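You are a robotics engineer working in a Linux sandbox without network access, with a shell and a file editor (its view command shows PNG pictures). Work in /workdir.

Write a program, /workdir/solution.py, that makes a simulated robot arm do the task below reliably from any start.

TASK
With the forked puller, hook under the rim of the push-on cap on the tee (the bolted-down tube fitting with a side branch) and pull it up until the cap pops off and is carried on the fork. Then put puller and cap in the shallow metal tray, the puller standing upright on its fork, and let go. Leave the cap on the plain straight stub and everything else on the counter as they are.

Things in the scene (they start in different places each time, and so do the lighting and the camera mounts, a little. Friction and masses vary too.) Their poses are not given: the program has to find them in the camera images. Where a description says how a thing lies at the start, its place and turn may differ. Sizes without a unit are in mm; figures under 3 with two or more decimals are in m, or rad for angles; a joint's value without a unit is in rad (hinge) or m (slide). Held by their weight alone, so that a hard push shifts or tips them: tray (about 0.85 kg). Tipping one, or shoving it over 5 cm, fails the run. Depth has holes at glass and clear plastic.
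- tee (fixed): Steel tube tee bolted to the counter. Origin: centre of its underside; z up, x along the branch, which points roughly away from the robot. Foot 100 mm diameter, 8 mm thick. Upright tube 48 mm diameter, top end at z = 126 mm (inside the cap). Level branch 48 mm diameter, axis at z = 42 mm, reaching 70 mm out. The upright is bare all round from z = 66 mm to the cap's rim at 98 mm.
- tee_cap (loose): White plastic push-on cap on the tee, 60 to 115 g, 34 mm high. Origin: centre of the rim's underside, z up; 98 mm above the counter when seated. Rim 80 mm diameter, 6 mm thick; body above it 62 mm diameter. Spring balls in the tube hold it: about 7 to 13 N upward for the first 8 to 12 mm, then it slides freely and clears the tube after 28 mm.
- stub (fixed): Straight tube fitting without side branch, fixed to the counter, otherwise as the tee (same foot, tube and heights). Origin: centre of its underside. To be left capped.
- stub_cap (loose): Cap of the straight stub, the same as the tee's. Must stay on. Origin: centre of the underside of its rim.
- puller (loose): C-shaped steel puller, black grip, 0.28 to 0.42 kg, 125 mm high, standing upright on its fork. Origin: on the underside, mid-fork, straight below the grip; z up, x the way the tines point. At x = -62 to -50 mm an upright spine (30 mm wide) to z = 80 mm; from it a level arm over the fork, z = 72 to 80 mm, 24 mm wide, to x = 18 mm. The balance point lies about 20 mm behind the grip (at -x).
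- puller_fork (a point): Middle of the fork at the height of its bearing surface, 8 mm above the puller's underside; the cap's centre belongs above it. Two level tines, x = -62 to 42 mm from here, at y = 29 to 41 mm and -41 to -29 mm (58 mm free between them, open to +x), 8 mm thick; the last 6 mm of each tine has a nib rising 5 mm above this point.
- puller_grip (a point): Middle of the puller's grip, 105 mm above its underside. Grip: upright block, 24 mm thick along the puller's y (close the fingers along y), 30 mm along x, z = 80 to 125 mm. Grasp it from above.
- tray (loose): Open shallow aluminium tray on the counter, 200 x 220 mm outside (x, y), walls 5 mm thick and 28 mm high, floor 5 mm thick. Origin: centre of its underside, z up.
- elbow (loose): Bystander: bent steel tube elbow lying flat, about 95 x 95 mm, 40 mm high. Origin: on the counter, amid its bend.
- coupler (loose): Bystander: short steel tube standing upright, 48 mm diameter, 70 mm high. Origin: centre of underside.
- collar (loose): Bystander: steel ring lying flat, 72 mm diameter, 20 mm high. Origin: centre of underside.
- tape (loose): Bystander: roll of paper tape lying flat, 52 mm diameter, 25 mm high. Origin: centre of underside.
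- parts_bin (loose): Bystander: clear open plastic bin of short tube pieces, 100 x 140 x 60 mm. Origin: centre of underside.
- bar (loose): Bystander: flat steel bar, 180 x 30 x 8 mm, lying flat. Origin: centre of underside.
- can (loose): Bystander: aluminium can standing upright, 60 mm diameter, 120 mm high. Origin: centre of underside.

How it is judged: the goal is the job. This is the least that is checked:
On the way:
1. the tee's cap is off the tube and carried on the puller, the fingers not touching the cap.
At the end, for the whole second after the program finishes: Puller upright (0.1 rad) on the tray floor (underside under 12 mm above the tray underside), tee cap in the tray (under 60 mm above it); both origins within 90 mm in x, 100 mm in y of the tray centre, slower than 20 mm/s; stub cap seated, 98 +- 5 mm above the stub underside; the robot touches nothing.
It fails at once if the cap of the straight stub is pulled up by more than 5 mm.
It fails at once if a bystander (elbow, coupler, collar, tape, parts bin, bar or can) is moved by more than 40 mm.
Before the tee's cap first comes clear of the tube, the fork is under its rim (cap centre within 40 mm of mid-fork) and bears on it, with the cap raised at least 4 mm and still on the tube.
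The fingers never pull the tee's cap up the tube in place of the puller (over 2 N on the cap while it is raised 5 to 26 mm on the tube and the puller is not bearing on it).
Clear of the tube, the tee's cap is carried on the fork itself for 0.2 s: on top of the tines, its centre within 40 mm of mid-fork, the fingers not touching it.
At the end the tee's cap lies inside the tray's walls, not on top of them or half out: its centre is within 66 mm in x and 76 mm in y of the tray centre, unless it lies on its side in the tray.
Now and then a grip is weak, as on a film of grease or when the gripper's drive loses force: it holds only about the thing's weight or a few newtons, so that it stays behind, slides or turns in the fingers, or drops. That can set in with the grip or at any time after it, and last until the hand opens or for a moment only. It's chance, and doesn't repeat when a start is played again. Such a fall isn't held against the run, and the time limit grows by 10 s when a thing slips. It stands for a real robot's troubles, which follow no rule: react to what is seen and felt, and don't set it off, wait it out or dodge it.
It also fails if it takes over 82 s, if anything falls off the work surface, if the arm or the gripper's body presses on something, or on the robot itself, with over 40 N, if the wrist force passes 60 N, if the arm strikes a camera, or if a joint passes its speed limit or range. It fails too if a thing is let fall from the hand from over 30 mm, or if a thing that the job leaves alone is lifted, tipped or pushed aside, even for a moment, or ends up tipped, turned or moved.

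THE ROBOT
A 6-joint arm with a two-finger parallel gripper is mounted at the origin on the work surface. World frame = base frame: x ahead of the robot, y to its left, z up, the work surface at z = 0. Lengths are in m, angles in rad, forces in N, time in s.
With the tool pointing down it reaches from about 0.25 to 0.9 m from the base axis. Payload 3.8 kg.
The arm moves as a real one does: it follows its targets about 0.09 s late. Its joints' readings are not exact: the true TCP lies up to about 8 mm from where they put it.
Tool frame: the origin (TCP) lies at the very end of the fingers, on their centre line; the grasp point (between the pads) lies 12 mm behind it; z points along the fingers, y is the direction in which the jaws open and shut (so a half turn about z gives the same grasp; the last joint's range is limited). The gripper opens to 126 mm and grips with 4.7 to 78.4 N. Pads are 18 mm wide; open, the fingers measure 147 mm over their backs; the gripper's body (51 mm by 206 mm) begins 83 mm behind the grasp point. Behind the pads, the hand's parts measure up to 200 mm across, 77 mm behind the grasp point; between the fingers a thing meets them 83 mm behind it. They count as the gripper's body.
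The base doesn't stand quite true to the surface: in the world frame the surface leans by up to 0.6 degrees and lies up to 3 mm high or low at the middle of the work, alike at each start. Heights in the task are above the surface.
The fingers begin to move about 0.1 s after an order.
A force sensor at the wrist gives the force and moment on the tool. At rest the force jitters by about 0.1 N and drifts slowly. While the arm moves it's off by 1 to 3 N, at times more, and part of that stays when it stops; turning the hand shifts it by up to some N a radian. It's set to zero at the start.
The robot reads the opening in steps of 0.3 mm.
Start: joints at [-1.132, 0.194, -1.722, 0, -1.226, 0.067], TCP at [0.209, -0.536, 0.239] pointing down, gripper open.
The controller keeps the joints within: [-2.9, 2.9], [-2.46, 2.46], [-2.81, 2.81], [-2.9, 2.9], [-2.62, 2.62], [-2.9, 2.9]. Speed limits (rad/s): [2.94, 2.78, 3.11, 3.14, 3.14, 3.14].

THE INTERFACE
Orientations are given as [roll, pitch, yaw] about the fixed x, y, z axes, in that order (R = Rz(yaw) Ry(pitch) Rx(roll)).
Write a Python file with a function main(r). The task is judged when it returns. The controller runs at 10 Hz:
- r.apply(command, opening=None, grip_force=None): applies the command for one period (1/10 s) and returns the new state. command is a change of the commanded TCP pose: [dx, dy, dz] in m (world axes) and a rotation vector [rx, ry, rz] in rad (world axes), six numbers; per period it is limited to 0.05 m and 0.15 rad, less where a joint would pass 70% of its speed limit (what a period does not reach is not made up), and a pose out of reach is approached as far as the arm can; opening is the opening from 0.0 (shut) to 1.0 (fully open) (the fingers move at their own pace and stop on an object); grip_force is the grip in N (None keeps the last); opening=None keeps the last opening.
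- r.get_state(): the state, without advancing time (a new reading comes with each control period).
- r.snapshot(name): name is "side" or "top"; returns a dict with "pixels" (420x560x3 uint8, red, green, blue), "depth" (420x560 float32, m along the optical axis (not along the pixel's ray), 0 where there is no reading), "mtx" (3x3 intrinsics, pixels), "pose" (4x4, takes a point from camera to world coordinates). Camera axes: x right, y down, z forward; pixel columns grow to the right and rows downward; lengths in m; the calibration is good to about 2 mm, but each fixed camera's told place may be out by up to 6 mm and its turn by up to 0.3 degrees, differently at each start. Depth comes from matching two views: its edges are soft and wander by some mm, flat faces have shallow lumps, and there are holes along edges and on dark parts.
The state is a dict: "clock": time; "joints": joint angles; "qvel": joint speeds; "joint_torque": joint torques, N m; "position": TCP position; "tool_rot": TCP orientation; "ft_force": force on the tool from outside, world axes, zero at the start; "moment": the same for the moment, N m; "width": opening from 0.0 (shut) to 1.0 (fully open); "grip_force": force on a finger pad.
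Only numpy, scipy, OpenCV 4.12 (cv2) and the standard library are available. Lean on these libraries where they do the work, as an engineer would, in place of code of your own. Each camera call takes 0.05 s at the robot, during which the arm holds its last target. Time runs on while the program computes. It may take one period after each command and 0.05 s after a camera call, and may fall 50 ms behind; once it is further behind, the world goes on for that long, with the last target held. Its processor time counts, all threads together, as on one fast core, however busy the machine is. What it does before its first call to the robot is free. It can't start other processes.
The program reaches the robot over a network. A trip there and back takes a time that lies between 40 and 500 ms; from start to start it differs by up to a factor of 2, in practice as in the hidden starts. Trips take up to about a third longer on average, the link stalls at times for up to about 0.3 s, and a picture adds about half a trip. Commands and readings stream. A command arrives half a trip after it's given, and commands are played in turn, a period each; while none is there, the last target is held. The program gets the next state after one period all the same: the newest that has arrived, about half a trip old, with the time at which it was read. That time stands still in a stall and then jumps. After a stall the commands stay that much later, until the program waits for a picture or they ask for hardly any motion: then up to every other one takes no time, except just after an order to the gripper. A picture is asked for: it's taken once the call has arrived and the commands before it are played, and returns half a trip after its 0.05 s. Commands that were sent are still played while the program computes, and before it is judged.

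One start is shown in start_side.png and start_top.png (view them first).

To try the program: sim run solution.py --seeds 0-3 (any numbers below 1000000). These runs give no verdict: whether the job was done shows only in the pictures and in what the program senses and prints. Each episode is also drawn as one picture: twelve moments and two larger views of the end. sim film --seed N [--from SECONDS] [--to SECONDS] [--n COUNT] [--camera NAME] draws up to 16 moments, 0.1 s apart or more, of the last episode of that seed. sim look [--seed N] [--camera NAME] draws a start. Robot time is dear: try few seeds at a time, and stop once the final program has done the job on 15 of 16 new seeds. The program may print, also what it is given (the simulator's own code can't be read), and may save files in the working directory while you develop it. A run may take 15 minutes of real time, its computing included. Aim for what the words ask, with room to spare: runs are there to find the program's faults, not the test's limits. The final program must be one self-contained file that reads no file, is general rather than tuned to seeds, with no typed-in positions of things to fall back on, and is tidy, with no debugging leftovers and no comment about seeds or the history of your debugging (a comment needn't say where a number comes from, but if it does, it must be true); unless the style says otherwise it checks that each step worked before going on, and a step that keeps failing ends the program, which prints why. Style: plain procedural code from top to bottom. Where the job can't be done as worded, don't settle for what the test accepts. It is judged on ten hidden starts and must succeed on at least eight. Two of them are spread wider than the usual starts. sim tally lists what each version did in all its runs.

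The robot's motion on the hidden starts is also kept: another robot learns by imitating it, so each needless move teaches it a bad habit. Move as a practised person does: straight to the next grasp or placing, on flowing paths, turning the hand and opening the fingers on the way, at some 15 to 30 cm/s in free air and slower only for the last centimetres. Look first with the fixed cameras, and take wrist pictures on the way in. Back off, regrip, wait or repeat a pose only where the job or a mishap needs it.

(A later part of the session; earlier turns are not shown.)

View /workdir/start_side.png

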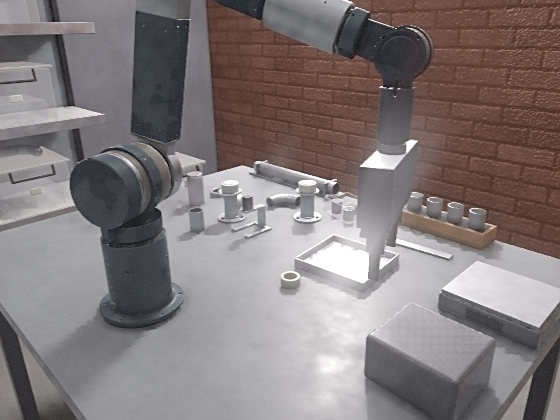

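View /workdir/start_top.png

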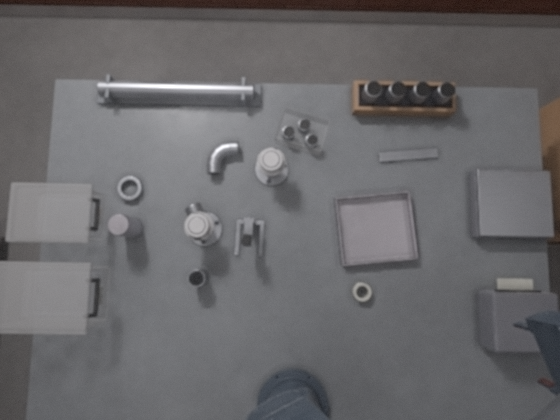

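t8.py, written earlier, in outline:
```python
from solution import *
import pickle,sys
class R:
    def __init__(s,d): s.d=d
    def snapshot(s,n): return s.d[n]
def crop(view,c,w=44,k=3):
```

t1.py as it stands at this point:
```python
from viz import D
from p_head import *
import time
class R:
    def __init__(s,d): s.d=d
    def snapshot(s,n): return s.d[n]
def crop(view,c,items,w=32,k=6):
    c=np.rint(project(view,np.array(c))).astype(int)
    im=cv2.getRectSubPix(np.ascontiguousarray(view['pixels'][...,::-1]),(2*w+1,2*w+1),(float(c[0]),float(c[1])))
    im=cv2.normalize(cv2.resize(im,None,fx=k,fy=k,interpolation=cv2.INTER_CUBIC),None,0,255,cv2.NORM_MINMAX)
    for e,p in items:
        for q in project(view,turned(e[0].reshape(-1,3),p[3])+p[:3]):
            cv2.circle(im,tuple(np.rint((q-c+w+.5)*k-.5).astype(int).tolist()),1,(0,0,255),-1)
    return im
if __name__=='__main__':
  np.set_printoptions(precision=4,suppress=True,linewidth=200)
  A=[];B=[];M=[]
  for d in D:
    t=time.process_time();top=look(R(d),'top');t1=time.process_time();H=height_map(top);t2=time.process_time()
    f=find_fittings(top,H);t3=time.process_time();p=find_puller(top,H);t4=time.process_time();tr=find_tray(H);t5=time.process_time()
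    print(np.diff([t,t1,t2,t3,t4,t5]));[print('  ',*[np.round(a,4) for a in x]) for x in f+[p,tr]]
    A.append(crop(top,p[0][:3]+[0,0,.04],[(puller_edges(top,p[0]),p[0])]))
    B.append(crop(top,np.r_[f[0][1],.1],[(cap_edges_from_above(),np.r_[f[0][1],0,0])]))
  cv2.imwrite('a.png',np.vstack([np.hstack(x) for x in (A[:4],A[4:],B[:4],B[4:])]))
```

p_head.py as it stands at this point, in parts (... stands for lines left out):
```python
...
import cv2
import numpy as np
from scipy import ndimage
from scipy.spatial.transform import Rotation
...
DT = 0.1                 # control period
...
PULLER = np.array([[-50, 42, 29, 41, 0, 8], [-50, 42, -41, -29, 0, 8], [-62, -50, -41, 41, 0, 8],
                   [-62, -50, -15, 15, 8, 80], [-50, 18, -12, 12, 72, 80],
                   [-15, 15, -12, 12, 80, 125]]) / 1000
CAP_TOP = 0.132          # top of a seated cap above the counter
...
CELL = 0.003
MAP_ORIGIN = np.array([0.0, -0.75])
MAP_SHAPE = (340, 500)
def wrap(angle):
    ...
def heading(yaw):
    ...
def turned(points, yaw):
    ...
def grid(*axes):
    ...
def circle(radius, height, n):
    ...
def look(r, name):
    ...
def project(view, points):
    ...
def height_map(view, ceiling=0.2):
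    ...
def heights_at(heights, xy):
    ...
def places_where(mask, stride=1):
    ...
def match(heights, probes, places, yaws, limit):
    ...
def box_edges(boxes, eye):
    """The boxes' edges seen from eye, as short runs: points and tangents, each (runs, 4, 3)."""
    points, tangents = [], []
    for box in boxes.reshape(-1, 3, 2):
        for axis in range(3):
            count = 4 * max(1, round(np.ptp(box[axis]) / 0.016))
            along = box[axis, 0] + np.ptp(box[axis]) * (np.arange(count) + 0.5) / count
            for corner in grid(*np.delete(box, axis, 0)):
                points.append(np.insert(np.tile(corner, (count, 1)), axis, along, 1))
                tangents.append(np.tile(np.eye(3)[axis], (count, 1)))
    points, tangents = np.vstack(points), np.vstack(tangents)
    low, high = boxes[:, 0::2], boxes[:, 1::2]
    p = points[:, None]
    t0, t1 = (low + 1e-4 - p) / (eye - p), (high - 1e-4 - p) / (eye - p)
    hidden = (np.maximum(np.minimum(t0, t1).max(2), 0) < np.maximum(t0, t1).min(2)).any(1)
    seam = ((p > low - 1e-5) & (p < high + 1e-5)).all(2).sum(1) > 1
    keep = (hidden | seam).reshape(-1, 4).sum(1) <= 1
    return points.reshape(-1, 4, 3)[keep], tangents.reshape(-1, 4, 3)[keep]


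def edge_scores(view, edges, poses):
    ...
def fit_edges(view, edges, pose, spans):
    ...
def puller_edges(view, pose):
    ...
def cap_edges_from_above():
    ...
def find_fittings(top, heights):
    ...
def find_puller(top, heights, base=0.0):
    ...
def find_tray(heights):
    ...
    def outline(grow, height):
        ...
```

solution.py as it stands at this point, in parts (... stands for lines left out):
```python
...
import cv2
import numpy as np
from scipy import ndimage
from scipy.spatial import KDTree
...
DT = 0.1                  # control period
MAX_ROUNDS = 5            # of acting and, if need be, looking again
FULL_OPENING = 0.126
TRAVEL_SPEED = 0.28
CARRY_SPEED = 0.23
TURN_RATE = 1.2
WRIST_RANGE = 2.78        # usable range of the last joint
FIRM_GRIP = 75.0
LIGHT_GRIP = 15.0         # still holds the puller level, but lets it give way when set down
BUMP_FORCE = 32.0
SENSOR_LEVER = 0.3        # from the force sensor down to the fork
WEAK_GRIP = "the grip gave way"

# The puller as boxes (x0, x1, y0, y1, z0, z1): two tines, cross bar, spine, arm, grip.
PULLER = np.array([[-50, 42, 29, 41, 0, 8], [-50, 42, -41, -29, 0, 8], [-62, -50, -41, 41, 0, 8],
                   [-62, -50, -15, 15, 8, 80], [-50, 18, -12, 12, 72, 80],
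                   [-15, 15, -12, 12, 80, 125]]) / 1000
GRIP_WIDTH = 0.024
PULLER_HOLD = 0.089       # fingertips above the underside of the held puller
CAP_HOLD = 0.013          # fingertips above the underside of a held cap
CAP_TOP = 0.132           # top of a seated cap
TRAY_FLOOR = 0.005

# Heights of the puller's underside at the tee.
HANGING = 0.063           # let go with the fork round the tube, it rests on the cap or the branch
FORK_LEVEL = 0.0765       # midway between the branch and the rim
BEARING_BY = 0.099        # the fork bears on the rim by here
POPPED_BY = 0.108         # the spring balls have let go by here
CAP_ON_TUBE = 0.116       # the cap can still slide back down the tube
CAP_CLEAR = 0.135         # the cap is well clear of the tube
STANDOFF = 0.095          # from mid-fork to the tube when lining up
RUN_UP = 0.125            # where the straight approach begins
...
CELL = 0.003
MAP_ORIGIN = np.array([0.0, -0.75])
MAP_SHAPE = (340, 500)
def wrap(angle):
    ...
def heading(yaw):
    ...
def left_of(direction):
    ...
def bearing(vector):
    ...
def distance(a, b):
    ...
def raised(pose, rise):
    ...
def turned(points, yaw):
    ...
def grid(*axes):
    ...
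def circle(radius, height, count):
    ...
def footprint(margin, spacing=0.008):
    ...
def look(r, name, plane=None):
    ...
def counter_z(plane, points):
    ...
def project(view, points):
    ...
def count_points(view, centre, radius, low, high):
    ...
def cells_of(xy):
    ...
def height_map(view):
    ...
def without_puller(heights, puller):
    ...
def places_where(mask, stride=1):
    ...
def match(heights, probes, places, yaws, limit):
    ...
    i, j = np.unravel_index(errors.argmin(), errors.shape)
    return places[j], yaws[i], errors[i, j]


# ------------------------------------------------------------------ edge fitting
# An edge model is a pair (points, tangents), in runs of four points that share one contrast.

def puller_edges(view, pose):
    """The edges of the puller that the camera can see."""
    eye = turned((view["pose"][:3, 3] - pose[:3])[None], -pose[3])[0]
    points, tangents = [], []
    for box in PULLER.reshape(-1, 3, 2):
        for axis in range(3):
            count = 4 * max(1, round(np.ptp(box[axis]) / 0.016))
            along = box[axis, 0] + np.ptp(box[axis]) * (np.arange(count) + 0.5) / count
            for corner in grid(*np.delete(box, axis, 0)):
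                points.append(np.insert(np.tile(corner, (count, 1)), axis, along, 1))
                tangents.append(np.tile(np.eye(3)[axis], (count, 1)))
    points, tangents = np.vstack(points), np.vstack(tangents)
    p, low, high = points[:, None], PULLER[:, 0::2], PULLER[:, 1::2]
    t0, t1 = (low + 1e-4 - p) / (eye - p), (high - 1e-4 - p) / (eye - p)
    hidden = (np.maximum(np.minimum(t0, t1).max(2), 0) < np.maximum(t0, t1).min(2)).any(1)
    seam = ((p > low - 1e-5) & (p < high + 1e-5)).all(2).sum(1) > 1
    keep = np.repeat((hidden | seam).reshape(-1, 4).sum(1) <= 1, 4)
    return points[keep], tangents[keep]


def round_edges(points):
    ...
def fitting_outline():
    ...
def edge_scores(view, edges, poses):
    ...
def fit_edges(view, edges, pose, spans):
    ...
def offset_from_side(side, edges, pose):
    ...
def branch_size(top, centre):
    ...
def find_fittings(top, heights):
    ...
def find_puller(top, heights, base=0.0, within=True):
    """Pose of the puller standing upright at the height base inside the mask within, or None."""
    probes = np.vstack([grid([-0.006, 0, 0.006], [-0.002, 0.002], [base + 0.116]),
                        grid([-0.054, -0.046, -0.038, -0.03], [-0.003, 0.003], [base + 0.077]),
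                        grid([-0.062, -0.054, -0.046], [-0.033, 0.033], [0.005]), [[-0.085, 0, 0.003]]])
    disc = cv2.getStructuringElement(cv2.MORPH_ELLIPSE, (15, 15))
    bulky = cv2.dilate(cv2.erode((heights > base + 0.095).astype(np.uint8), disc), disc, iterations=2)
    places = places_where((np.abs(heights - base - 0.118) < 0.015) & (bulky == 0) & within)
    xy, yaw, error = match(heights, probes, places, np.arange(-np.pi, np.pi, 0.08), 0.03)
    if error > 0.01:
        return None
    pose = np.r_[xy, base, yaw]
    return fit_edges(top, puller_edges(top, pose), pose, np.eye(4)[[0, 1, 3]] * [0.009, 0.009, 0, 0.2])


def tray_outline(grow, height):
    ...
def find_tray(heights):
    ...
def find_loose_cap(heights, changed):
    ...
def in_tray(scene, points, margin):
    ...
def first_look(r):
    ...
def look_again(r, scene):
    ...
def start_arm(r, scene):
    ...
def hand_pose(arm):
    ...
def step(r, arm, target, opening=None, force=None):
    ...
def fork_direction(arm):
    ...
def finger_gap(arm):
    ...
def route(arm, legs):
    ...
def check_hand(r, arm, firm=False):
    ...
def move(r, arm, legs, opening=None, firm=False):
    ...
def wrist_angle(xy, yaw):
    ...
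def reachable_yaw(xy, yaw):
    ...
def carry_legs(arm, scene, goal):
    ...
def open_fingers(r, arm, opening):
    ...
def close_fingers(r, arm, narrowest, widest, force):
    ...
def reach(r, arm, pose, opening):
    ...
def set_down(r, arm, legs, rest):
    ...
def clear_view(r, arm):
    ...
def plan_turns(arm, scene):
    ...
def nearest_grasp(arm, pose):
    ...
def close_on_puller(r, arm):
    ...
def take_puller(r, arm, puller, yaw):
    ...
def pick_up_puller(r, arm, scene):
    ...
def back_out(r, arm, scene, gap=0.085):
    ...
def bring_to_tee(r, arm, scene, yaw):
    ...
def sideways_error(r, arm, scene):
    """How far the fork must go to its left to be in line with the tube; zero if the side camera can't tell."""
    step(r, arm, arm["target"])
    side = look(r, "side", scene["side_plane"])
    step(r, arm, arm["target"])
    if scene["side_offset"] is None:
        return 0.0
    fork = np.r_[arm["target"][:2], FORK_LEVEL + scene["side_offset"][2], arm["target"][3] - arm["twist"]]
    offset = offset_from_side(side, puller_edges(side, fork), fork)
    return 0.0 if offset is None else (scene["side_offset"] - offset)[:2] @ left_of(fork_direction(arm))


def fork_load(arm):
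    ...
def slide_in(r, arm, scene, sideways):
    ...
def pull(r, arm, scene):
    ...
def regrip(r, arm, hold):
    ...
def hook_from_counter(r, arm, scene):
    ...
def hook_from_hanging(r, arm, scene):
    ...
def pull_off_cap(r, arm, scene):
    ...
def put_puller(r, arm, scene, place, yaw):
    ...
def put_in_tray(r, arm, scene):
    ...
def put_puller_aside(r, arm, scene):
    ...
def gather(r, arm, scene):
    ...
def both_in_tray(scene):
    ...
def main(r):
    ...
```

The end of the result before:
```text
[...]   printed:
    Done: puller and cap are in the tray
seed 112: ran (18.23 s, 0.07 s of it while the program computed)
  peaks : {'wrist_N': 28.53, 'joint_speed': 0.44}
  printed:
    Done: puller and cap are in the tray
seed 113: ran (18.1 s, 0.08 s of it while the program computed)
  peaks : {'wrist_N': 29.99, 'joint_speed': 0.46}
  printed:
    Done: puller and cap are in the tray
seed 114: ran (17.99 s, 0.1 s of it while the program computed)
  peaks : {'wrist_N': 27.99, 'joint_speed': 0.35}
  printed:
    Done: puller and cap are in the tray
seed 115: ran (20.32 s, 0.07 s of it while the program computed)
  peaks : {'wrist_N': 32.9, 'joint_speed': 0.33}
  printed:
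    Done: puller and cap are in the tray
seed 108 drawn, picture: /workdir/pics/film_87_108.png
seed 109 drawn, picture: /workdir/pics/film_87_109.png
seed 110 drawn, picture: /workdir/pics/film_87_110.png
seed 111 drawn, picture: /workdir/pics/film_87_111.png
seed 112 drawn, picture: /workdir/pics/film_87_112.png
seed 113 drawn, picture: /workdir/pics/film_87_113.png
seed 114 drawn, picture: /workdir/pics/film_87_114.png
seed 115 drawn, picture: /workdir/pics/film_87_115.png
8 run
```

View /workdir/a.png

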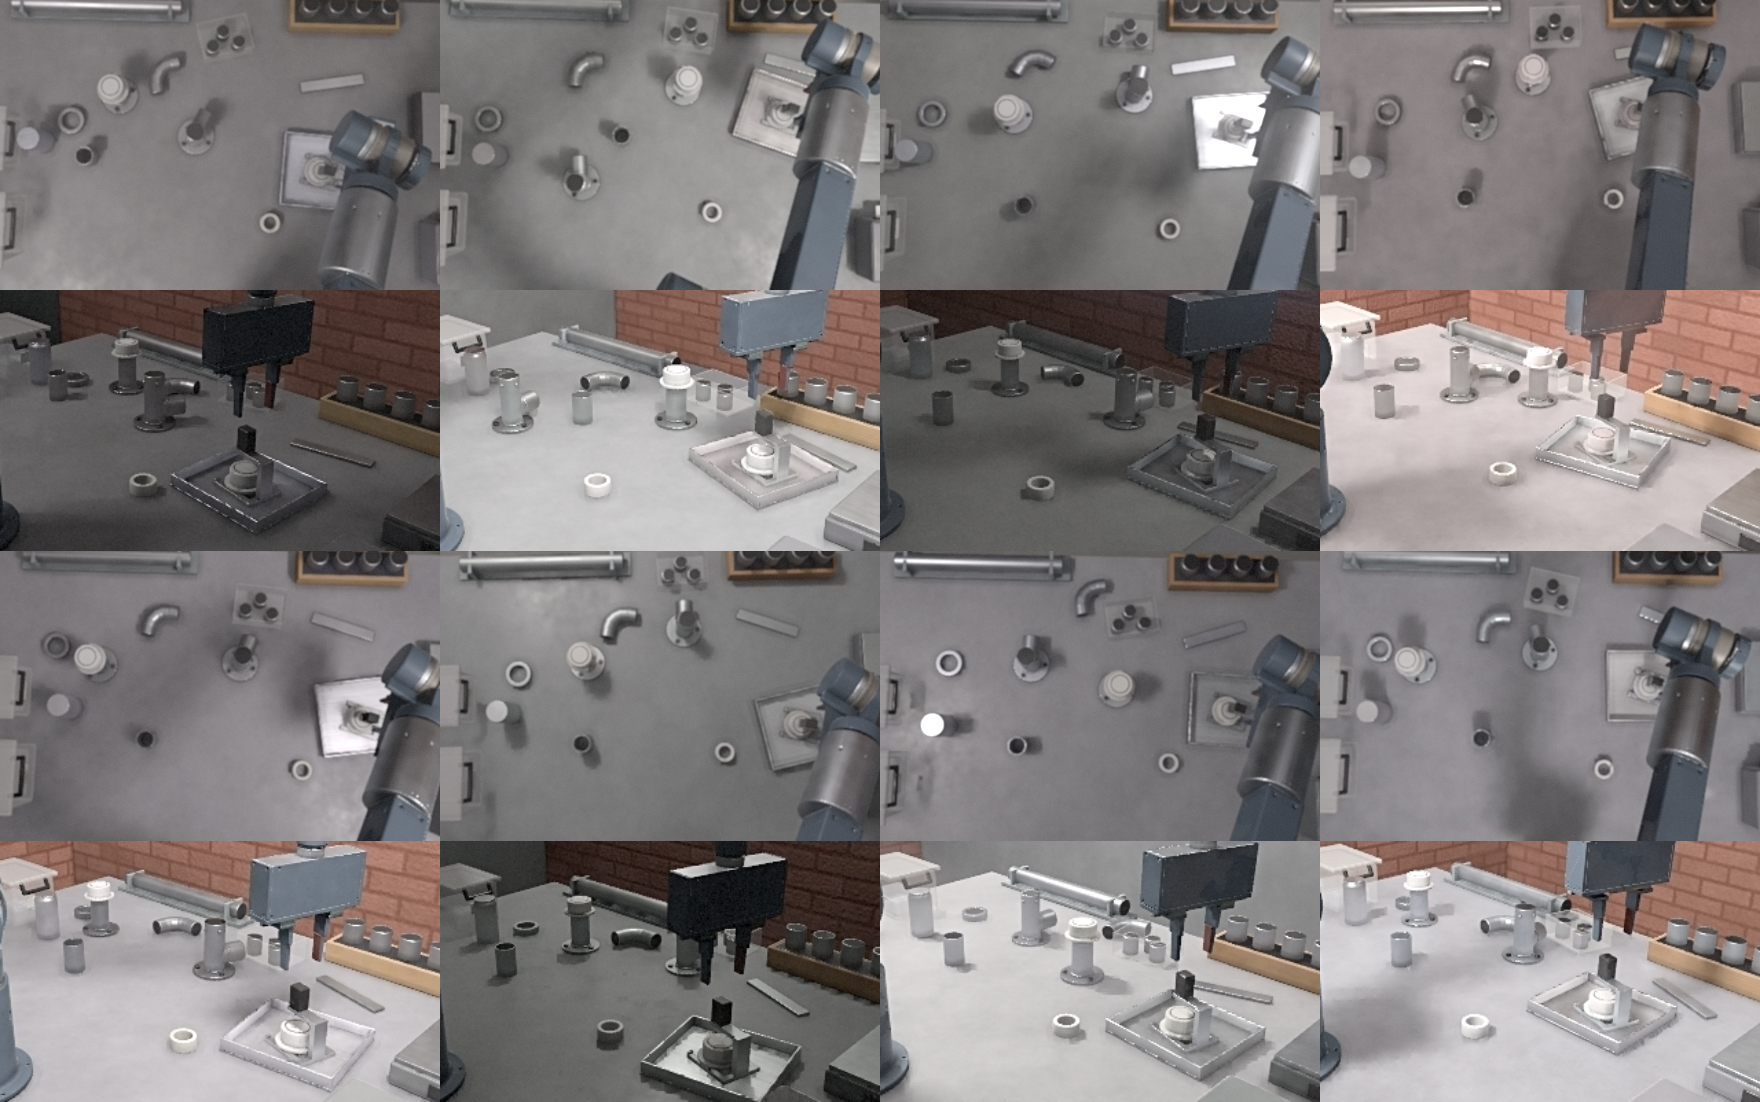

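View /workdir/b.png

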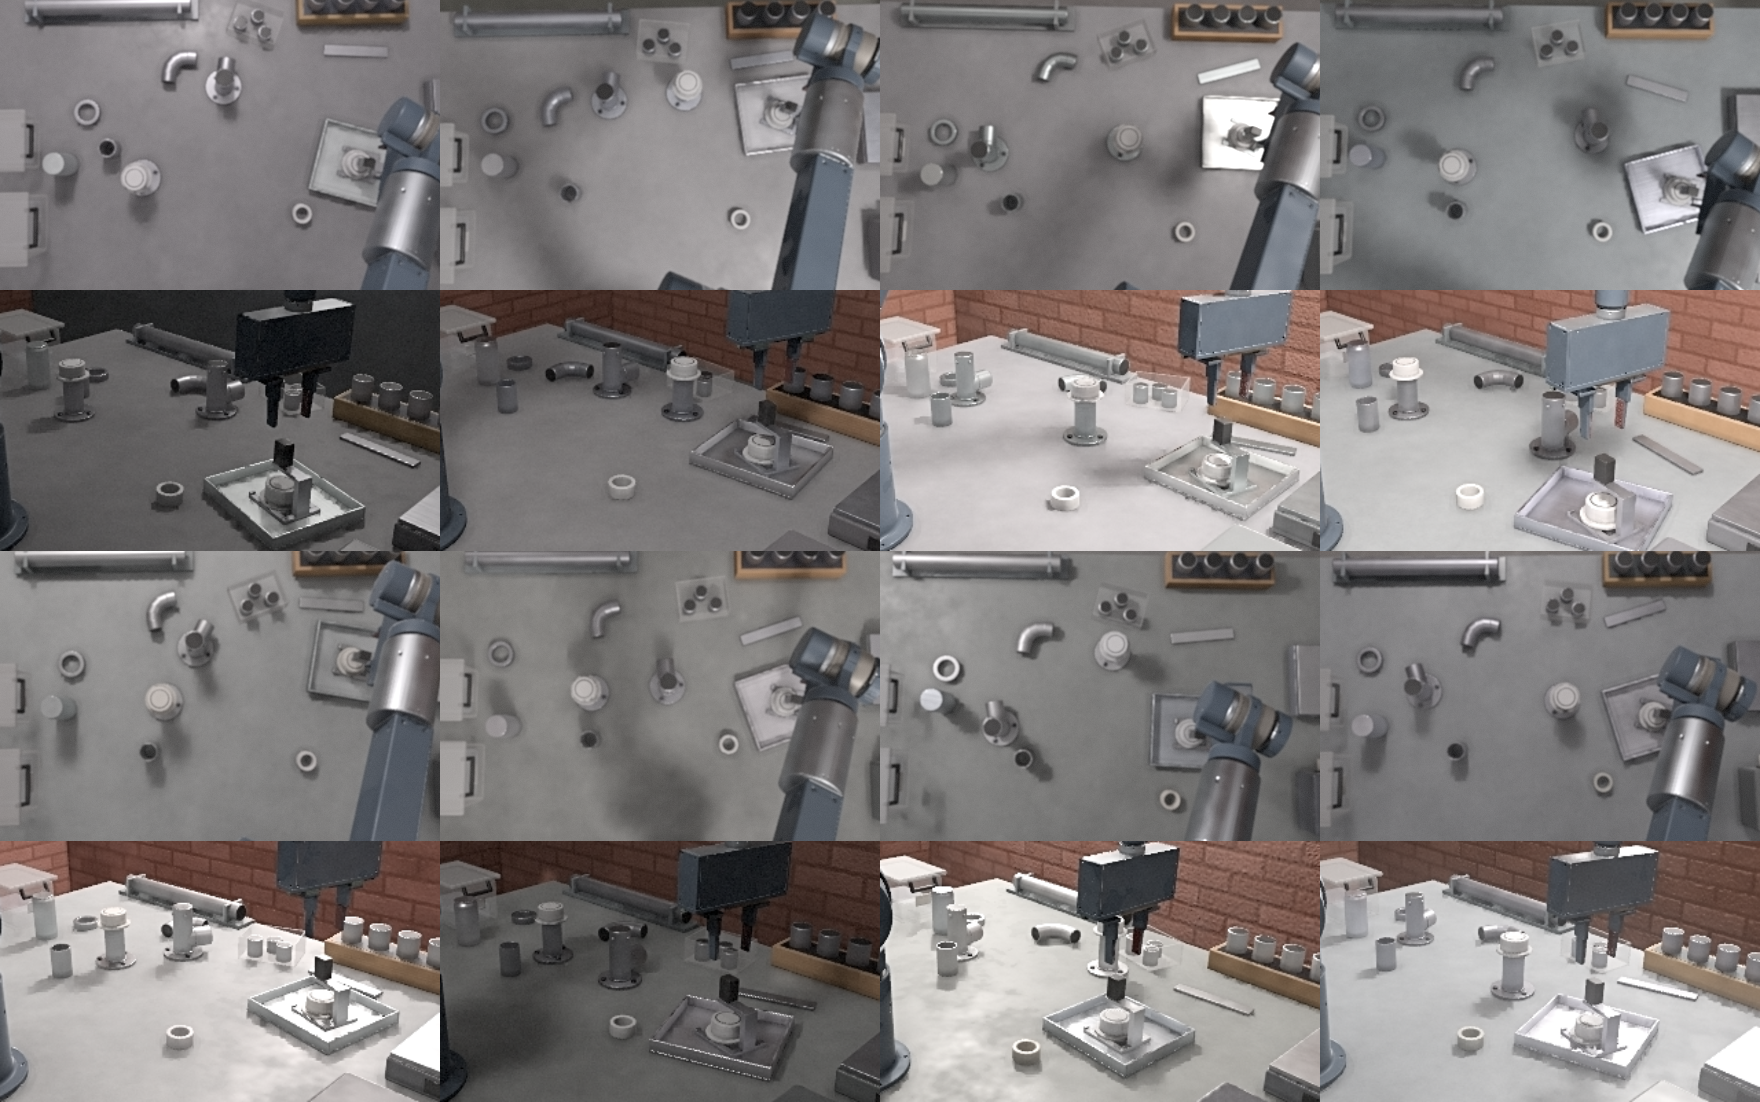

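```bash
cd /workdir; sim film --seed 109 --from 4 --to 11.5 --n 16; for s in $(seq 100 115); do sim look --seed $s --camera top; done > looks.txt; head -2 looks.txt
python3 - <<'E'
import cv2,glob,numpy as np,re
fs=re.findall(r'/workdir/\S+png',open('looks.txt').read());ims=[]
for s,f in zip(range(100,116),fs):
    e=cv2.imread(glob.glob(f'pics/film_*_{s}.png')[0])[675:1125,:600];b=cv2.resize(cv2.imread(f),(600,450))
    g=lambda a:cv2.cvtColor(a,cv2.COLOR_BGR2GRAY)
    ims.append(cv2.convertScaleAbs(np.dstack([g(b),g(b),g(e)])[85:375,90:530],alpha=1.3))
cv2.imwrite('a.png',np.vstack([np.hstack(ims[i:i+4]) for i in (0,4,8,12)]))
E
cp $(ls -t pics/part_*_109.png | head -1) b.png; cat solution.py dbg.py > x.py; sim run x.py --seeds 109 | grep -v drawn; sim tally | tail -8
```

View /workdir/a.png

View /workdir/b.png

```text
picture: /workdir/pics/part_2_109.png
picture: /workdir/pics/look_1.png
picture: /workdir/pics/look_2.png
seed 109: ran (22.12 s, 0.12 s of it while the program computed)
  peaks (forces smoothed over 0.04 s; joint_speed as a share of its limit): {'wrist_N': 31.58, 'joint_speed': 0.4}
  printed:
    slide_in None skew 0.00 side -16.4 extra 24.6 depth 30.0 steps 66 Fmax 17.2
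    Done: puller and cap are in the tray
    LOG data/r4891588657.pkl
1 run
version 6, x.py: 6 runs, on seeds 14-19; peak wrist force 29 N, highest fall 1 mm, largest shift of a thing to be left alone 0 mm
version 7, xf.py: 8 runs, on seeds 20-27; peak wrist force 33 N, highest fall 105 mm, largest shift of a thing to be left alone 0 mm
version 8, xf.py: 8 runs, on seeds 28-35; peak wrist force 32 N, highest fall 68 mm, largest shift of a thing to be left alone 10 mm
version 9, x.py: 10 runs, on seeds 28-37; peak wrist force 20 N, highest fall 0 mm, largest shift of a thing to be left alone 0 mm
version 10, xf.py: 6 runs, on seeds 28-33; peak wrist force 33 N, highest fall 10 mm, largest shift of a thing to be left alone 0 mm
version 11, xf.py: 6 runs, on seeds 38-43; peak wrist force 30 N, highest fall 1 mm, largest shift of a thing to be left alone 0 mm
version 12, solution.py as it stands: 16 runs, on seeds 100-115; peak wrist force 33 N, highest fall 1 mm, largest shift of a thing to be left alone 0 mm
version 13, x.py: 1 runs, on seeds 109; peak wrist force 32 N, highest fall 1 mm, largest shift of a thing to be left alone 0 mm
```

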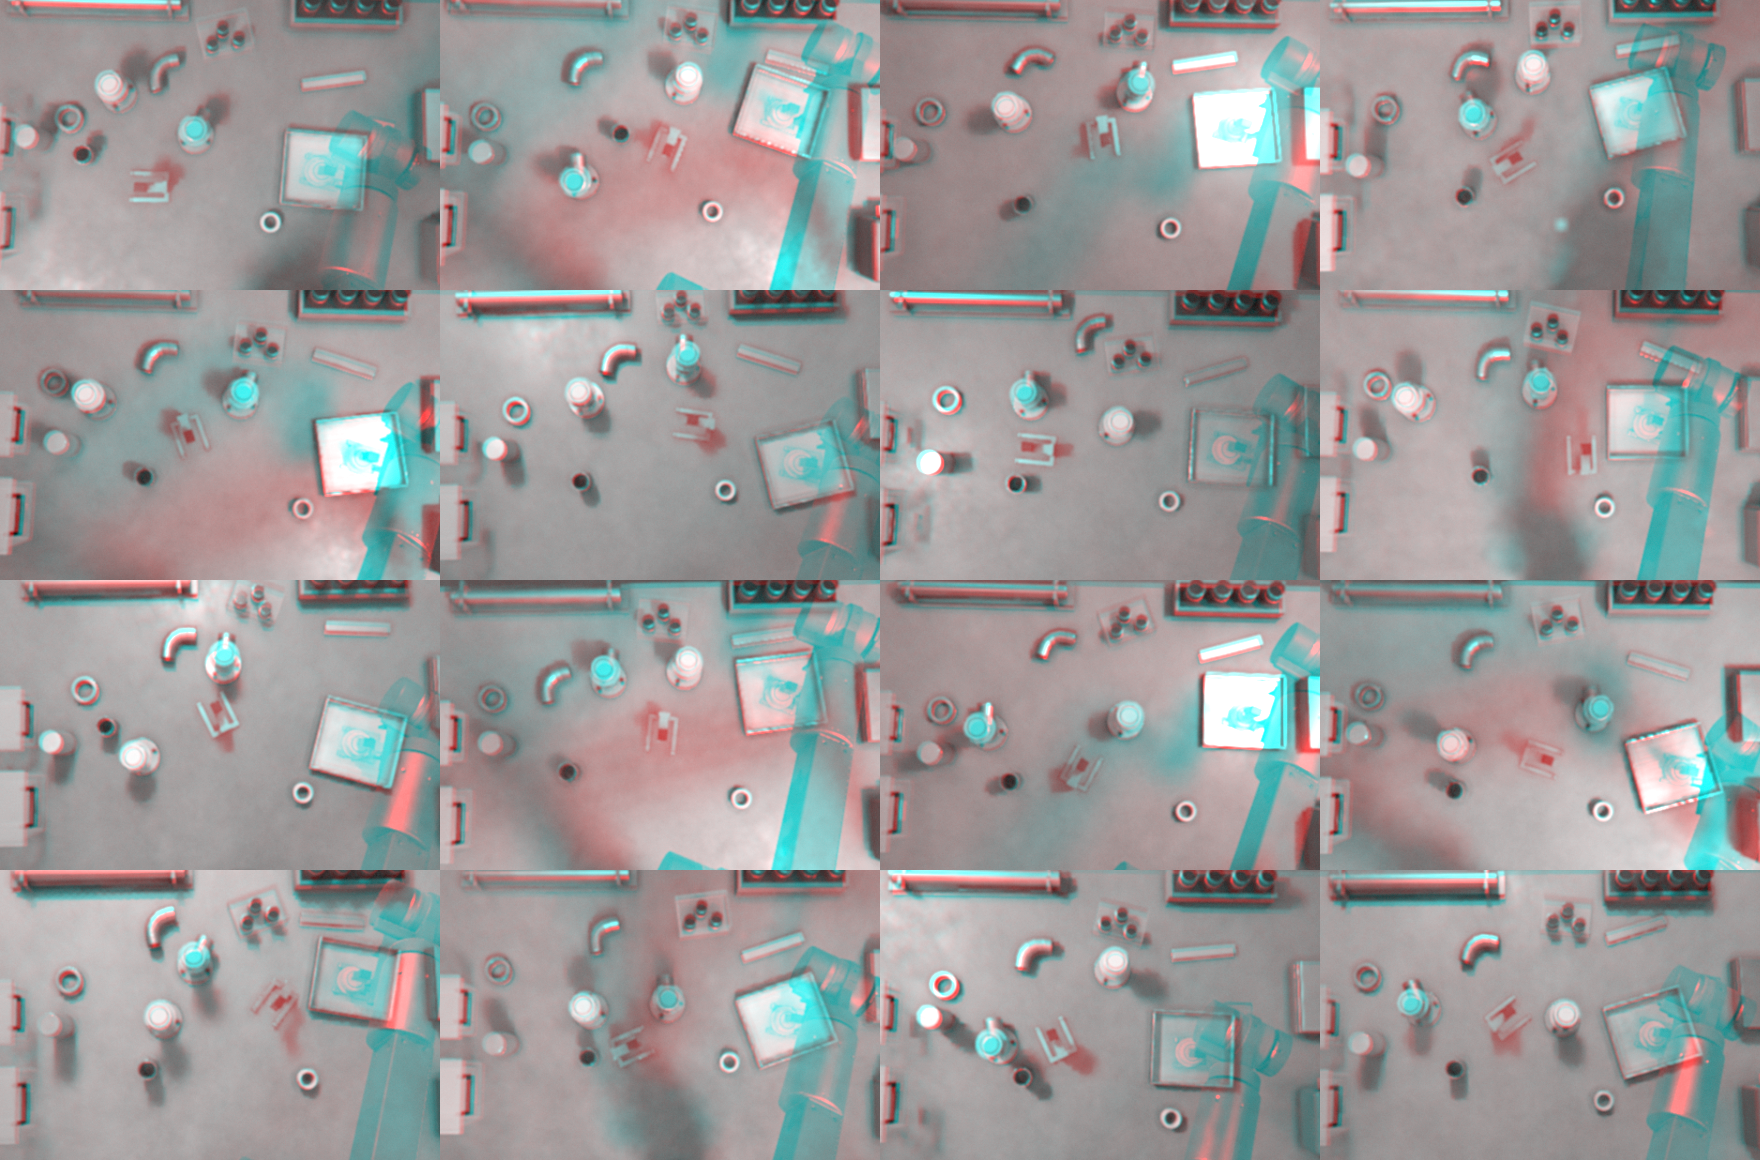

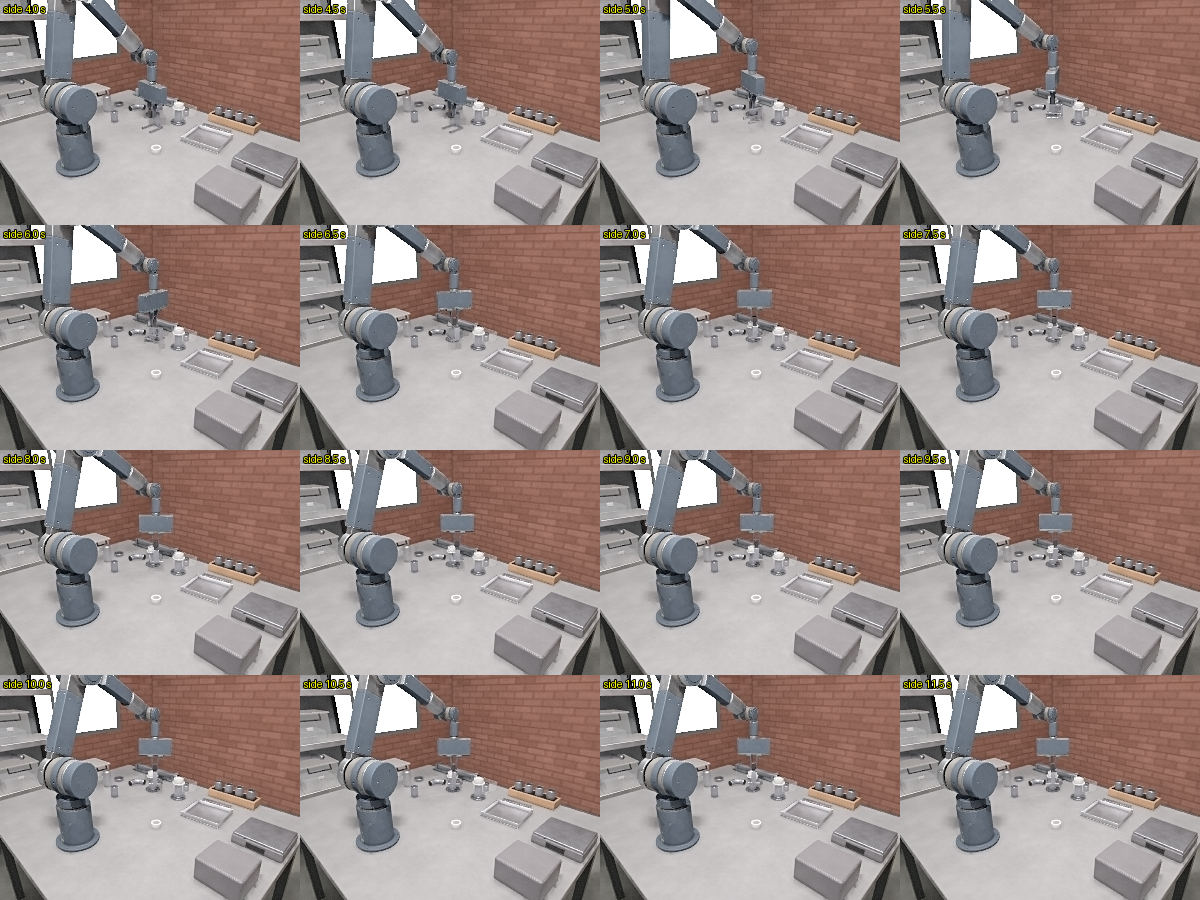

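```bash
cd /workdir; cat > t15.py <<'E'
from t8 import *
import solution,glob
from t1 import crop as cr
np.set_printoptions(precision=1,suppress=True,linewidth=200)
log,pics,sc=load(4891588657);S=look(R({'side':pics[1][3]}),'side');n,i,s,v=pics[2];V=look(R({n:v}),n,sc['side_plane'])
b=bearing(sc['tee']-sc['side_eye']);l=left_of(heading(b))
p=np.r_[s['position'][:2],FORK_LEVEL+sc['side_offset'][2],b];e=puller_edges(V,p);o=offset_from_side(V,e,p)
print(sc['side_offset']*1e3,o*1e3)
tp=np.r_[sc['tee'],0,b]+sc['side_offset'];E=fitting_outline()
cv2.imwrite('a.png',np.hstack([cr(S,np.r_[sc['tee'],.07],[(E,tp)],w=45,k=6),cr(V,p[:3]+[0,0,.12],[(e,p+o)],w=45,k=6),cr(V,p[:3]+[0,0,.12],[],w=45,k=6)]))
E
python3 t15.py
```

View /workdir/a.png

```text
[-3.3  3.4  6.3  0. ] [-14.8  15.3   7.    0. ]
```

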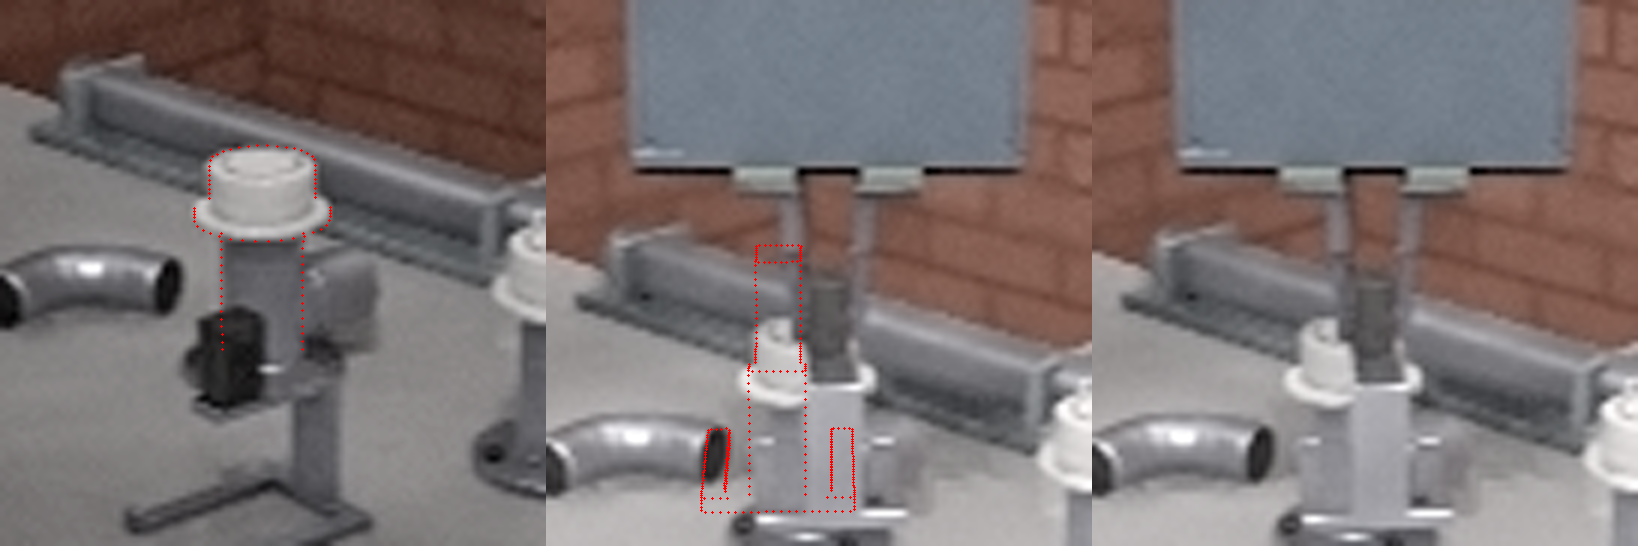

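```bash
cd /workdir; cat > t16.py <<'E'
from t8 import *
import solution,glob
np.set_printoptions(precision=1,suppress=True,linewidth=200)
P0=solution.PULLER.copy()
BODY=np.array([[-25.5,25.5,-103,103,184,284]])/1000
seen=set()
for f in sorted(glob.glob('data/r*.pkl')):
    log,pics,sc=load(f[6:-4]);k=tuple(sc['tee'].round(2))
    for n,i,s,v in pics[2:]:
        if n!='side' or not .085<distance(s['position'],sc['tee'])<.105 or k in seen: continue
        seen.add(k);V=look(R({n:v}),n,sc['side_plane'])
        yaw=s['tool_rot'][2];b=bearing(sc['tee']-s['position'][:2]);yaw=b+wrap(2*(yaw-b))/2;l=left_of(heading(yaw))
        p=np.r_[s['position'][:2],FORK_LEVEL+sc['side_offset'][2],yaw];os_=[]
        for M in (P0,BODY,np.vstack([P0,BODY])):
            solution.PULLER=M;o=offset_from_side(V,puller_edges(V,p),p);os_.append(o if o is not None else np.full(4,np.nan))
        solution.PULLER=P0
        print(f[6:-4],np.array([(sc['side_offset']-o)[:2]@l*1e3 for o in os_]),np.array([o[2]*1e3 for o in os_]),round(yaw-bearing(sc['tee']-sc['side_eye']),2))
E
python3 t16.py
```

```text
3275739967 [5.4 4.8 5.4] [11.9 12.5 12.5] 0.0
3277221083 [1.4 3.2 2. ] [-2.   4.4  5.7] 0.0
3277264168 [-4.  -3.4 -4. ] [5.3 2.  2.3] -0.0
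3277268597 [2.  1.2 1.8] [ 1.3 12.2 12.5] -0.0
3468623957 [-0. -0. -0.] [3.7 4.3 4.3] 0.0
3469114275 [6.  4.6 5.4] [3.3 6.7 6.7] 0.0
3495684064 [3.8 3.2 3.8] [11.2  6.   6. ] 0.0
3497121077 [5.4 4.  5.4] [4.5 3.3 3.3] -0.0
3881631800 [-1.4 -1.4 -1.4] [6.3 1.3 2. ] 0.0
3902730247 [0.6 0.8 0.8] [2.3 6.3 6.6] 0.0
3910755155 [7.2 6.  7.2] [-2. -1. -1.] -0.0
3913725618 [-5.2 -5.8 -5.8] [-9.3  7.7  7.7] 0.0
3916773341 [3.4 4.  3.4] [-2.   3.3  4. ] 0.0
3939155301 [7.7 5.8 4.6] [-2.6  7.3  6.7] 0.25
4103717723 [-4.  -4.8 -4.6] [-0.3  2.   1.7] -0.0
4105347581 [ 1.2 -0.   1.2] [-2.   2.7  2.7] -0.0
4106028977 [4. 4. 4.] [-9.7 -7.  -7. ] 0.0
4106657886 [1.2 2.6 1.8] [-8.3  0.  -0.6] 0.0
4126017956 [5.2 3.2 4.6] [ 4.  -0.7 -0.4] 0.0
4126622965 [5.2 3.5 3.5] [-1.3  4.3  4.3] -0.5
4201982866 [8.6 7.4 8. ] [-3.3  0.3 -0.3] -0.0
4204541679 [3.4 4.  4. ] [2.6 8.  4. ] 0.1
4205204346 [2.5 4.5 1.3] [ 8.7 13.1 13.1] 0.2
4209385122 [4.6 4.6 4.6] [1.6 8.3 8.3] 0.0
4222994197 [-5.4 -4.6 -5.2] [-5.6 -0.6  0. ] -0.0
4225989675 [-1.4 -2.6 -2. ] [-7.3  3.7  4. ] 0.0
4231583055 [-4.8 -5.4 -4.8] [-2.  0.  0.] -0.0
4240555273 [10.6 10.  10.6] [-3.  4.  4.] 0.0
4343790768 [2.8 2.8 2.8] [-0.7  3.   2.4] 0.0
4345516864 [-2.6  1.2 -2.6] [ 2.  -0.3  0.3] -0.0
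4345591443 [0.6 2.6 1.2] [-2.  -1.7 -2.3] 0.0
4345936841 [7.6 8.2 8.2] [-2.   5.3  5.6] -0.0
4369980685 [ 0.2 -0.6 -1.2] [ 0.7 11.  10.6] 0.2
4372847943 [2.2 2.2 2.2] [4.3 3.6 3.7] -0.0
4387918001 [2. 2. 2.] [10.3 -1.  -1. ] 0.0
4388127607 [3.6 3.6 3.6] [-6.3  0.6  0. ] 0.45
4493646046 [6.6 6.  6. ] [-1.7  3.3  3. ] 0.05
4497280559 [2.  2.6 2. ] [-2.7  5.3  5.3] 0.0
4661174542 [-1.4 -2.  -2. ] [-4.7  6.7  6.3] 0.0
4663416205 [-0.   3.7  1.3] [2.  0.4 0.7] 0.35
4673301278 [4.  4.8 4.6] [-9.  9.  9.] -0.0
4679032194 [1.2 6.6 2. ] [0.4 0.  0.3] 0.0
4682133757 [7.2 8.  8. ] [9.3 1.3 1.3] 0.0
4687975329 [-3.4 -5.4 -4. ] [-3.   8.7  8.7] -0.0
4891588657 [-16.5   9.6  10.8] [ 7.  -2.7 -2.3] -0.0
```

```bash
cd /workdir; python3 - <<'E'
s=open('solution.py').read()
def rep(a,b):
    global s
    assert s.count(a)==1,(s.count(a),a); s=s.replace(a,b)
rep("GRIP_WIDTH = 0.024\n","""# With the gripper's body above it, whose edges show even when the tines are lost against the counter.
HELD_PULLER = np.vstack([PULLER, np.array([-25.5, 25.5, -103, 103, 186, 289]) / 1000])
GRIP_WIDTH = 0.024
""")
rep('''def puller_edges(view, pose):
    """The edges of the puller that the camera can see."""''','''def box_edges(view, boxes, pose):
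    """The edges that the camera can see of a thing made of boxes."""''')
rep("for box in PULLER.reshape","for box in boxes.reshape")
rep("PULLER[:, 0::2], PULLER[:, 1::2]","boxes[:, 0::2], boxes[:, 1::2]")
rep("puller_edges(top, pose)","box_edges(top, PULLER, pose)")
rep("puller_edges(side, fork)","box_edges(side, HELD_PULLER, fork)")
open('solution.py','w').write(s)
E
awk 'length>120' solution.py; cat solution.py dbg.py > x.py; sim run x.py --seeds 109 | grep -v drawn; for r in 200-207 208-215; do sim run solution.py --seeds $r | sed 's/(forces smoothed.*limit)//' | grep -v -E "drawn|printed"; done; sim tally | tail -2
python3 - <<'E'
import cv2,glob,numpy as np,os
ims=[]
for s in range(200,216):
    a=cv2.imread(max(glob.glob(f'pics/film_*_{s}.png'),key=os.path.getmtime))
    ims.append(cv2.resize(a[830:1020,780:1100],(440,261)))
cv2.imwrite('a.png',np.vstack([np.hstack(ims[i:i+4]) for i in (0,4,8,12)]))
E
```

View /workdir/a.png

```text
seed 109: ran (21.52 s, 0.12 s of it while the program computed)
  peaks (forces smoothed over 0.04 s; joint_speed as a share of its limit): {'wrist_N': 26.15, 'joint_speed': 0.4}
  printed:
    The grip gave way; taking the puller afresh
    slide_in None skew 0.00 side 10.2 extra -0.0 depth 19.3 steps 38 Fmax 3.3
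    Done: puller and cap are in the tray
    LOG data/r4962529147.pkl
1 run
seed 200: ran (18.24 s, 0.09 s of it while the program computed)
  peaks : {'wrist_N': 32.21, 'joint_speed': 0.31}
    Done: puller and cap are in the tray
seed 201: ran (18.94 s, 0.09 s of it while the program computed)
  peaks : {'wrist_N': 27.53, 'joint_speed': 0.35}
    The grip gave way; taking the puller afresh
    Done: puller and cap are in the tray
seed 202: ran (16.77 s, 0.09 s of it while the program computed)
  peaks : {'wrist_N': 30.27, 'joint_speed': 0.39}
    Done: puller and cap are in the tray
seed 203: ran (17.82 s, 0.1 s of it while the program computed)
  peaks : {'wrist_N': 29.51, 'joint_speed': 0.37}
    Done: puller and cap are in the tray
seed 204: ran (17.72 s, 0.07 s of it while the program computed)
  peaks : {'wrist_N': 27.14, 'joint_speed': 0.36}
    Done: puller and cap are in the tray
seed 205: ran (17.02 s, 0.08 s of it while the program computed)
  peaks : {'wrist_N': 28.19, 'joint_speed': 0.3}
    Done: puller and cap are in the tray
seed 206: ran (17.01 s, 0.09 s of it while the program computed)
  peaks : {'wrist_N': 31.28, 'joint_speed': 0.42}
    Done: puller and cap are in the tray
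seed 207: ran (17.46 s, 0.09 s of it while the program computed)
  peaks : {'wrist_N': 28.77, 'joint_speed': 0.25}
    Done: puller and cap are in the tray
8 run
seed 208: ran (17.33 s, 0.08 s of it while the program computed)
  peaks : {'wrist_N': 26.53, 'joint_speed': 0.3}
    Done: puller and cap are in the tray
seed 209: ran (21.41 s, 0.1 s of it while the program computed)
  peaks : {'wrist_N': 27.36, 'joint_speed': 0.52}
    Done: puller and cap are in the tray
seed 210: ran (21.07 s, 0.09 s of it while the program computed)
  peaks : {'wrist_N': 30.88, 'joint_speed': 0.44}
    Done: puller and cap are in the tray
seed 211: ran (17.22 s, 0.09 s of it while the program computed)
  peaks : {'wrist_N': 33.37, 'joint_speed': 0.48}
    Done: puller and cap are in the tray
seed 212: ran (18.01 s, 0.07 s of it while the program computed)
  peaks : {'wrist_N': 10.1, 'joint_speed': 0.23}
    Done: puller and cap are in the tray
seed 213: ran (17.58 s, 0.07 s of it while the program computed)
  peaks : {'wrist_N': 33.1, 'joint_speed': 0.39}
    Done: puller and cap are in the tray
seed 214: ran (18.18 s, 0.09 s of it while the program computed)
  peaks : {'wrist_N': 28.69, 'joint_speed': 0.28}
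    Done: puller and cap are in the tray
seed 215: ran (20.02 s, 0.08 s of it while the program computed)
  peaks : {'wrist_N': 28.96, 'joint_speed': 0.26}
    The grip gave way; taking the puller afresh
    Done: puller and cap are in the tray
8 run
version 14, x.py: 1 runs, on seeds 109; peak wrist force 26 N, highest fall 1 mm, largest shift of a thing to be left alone 0 mm
version 15, solution.py as it stands: 16 runs, on seeds 200-215; peak wrist force 33 N, highest fall 1 mm, largest shift of a thing to be left alone 0 mm
```

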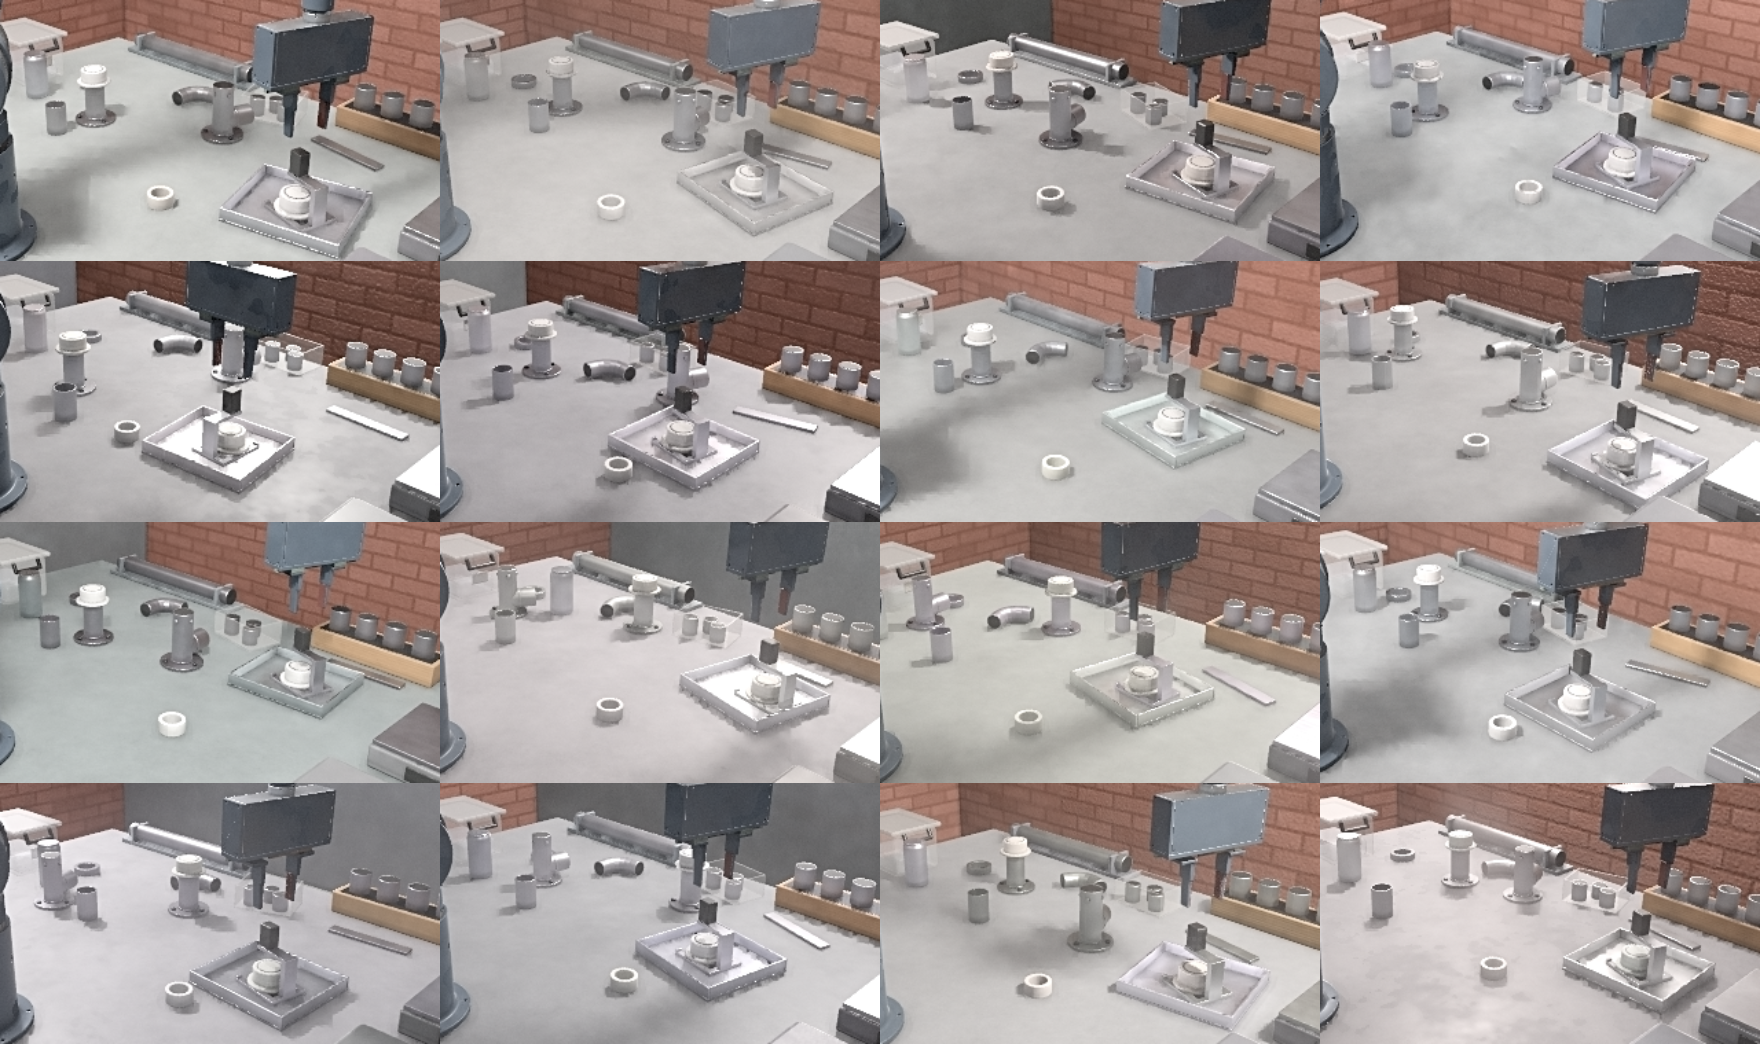

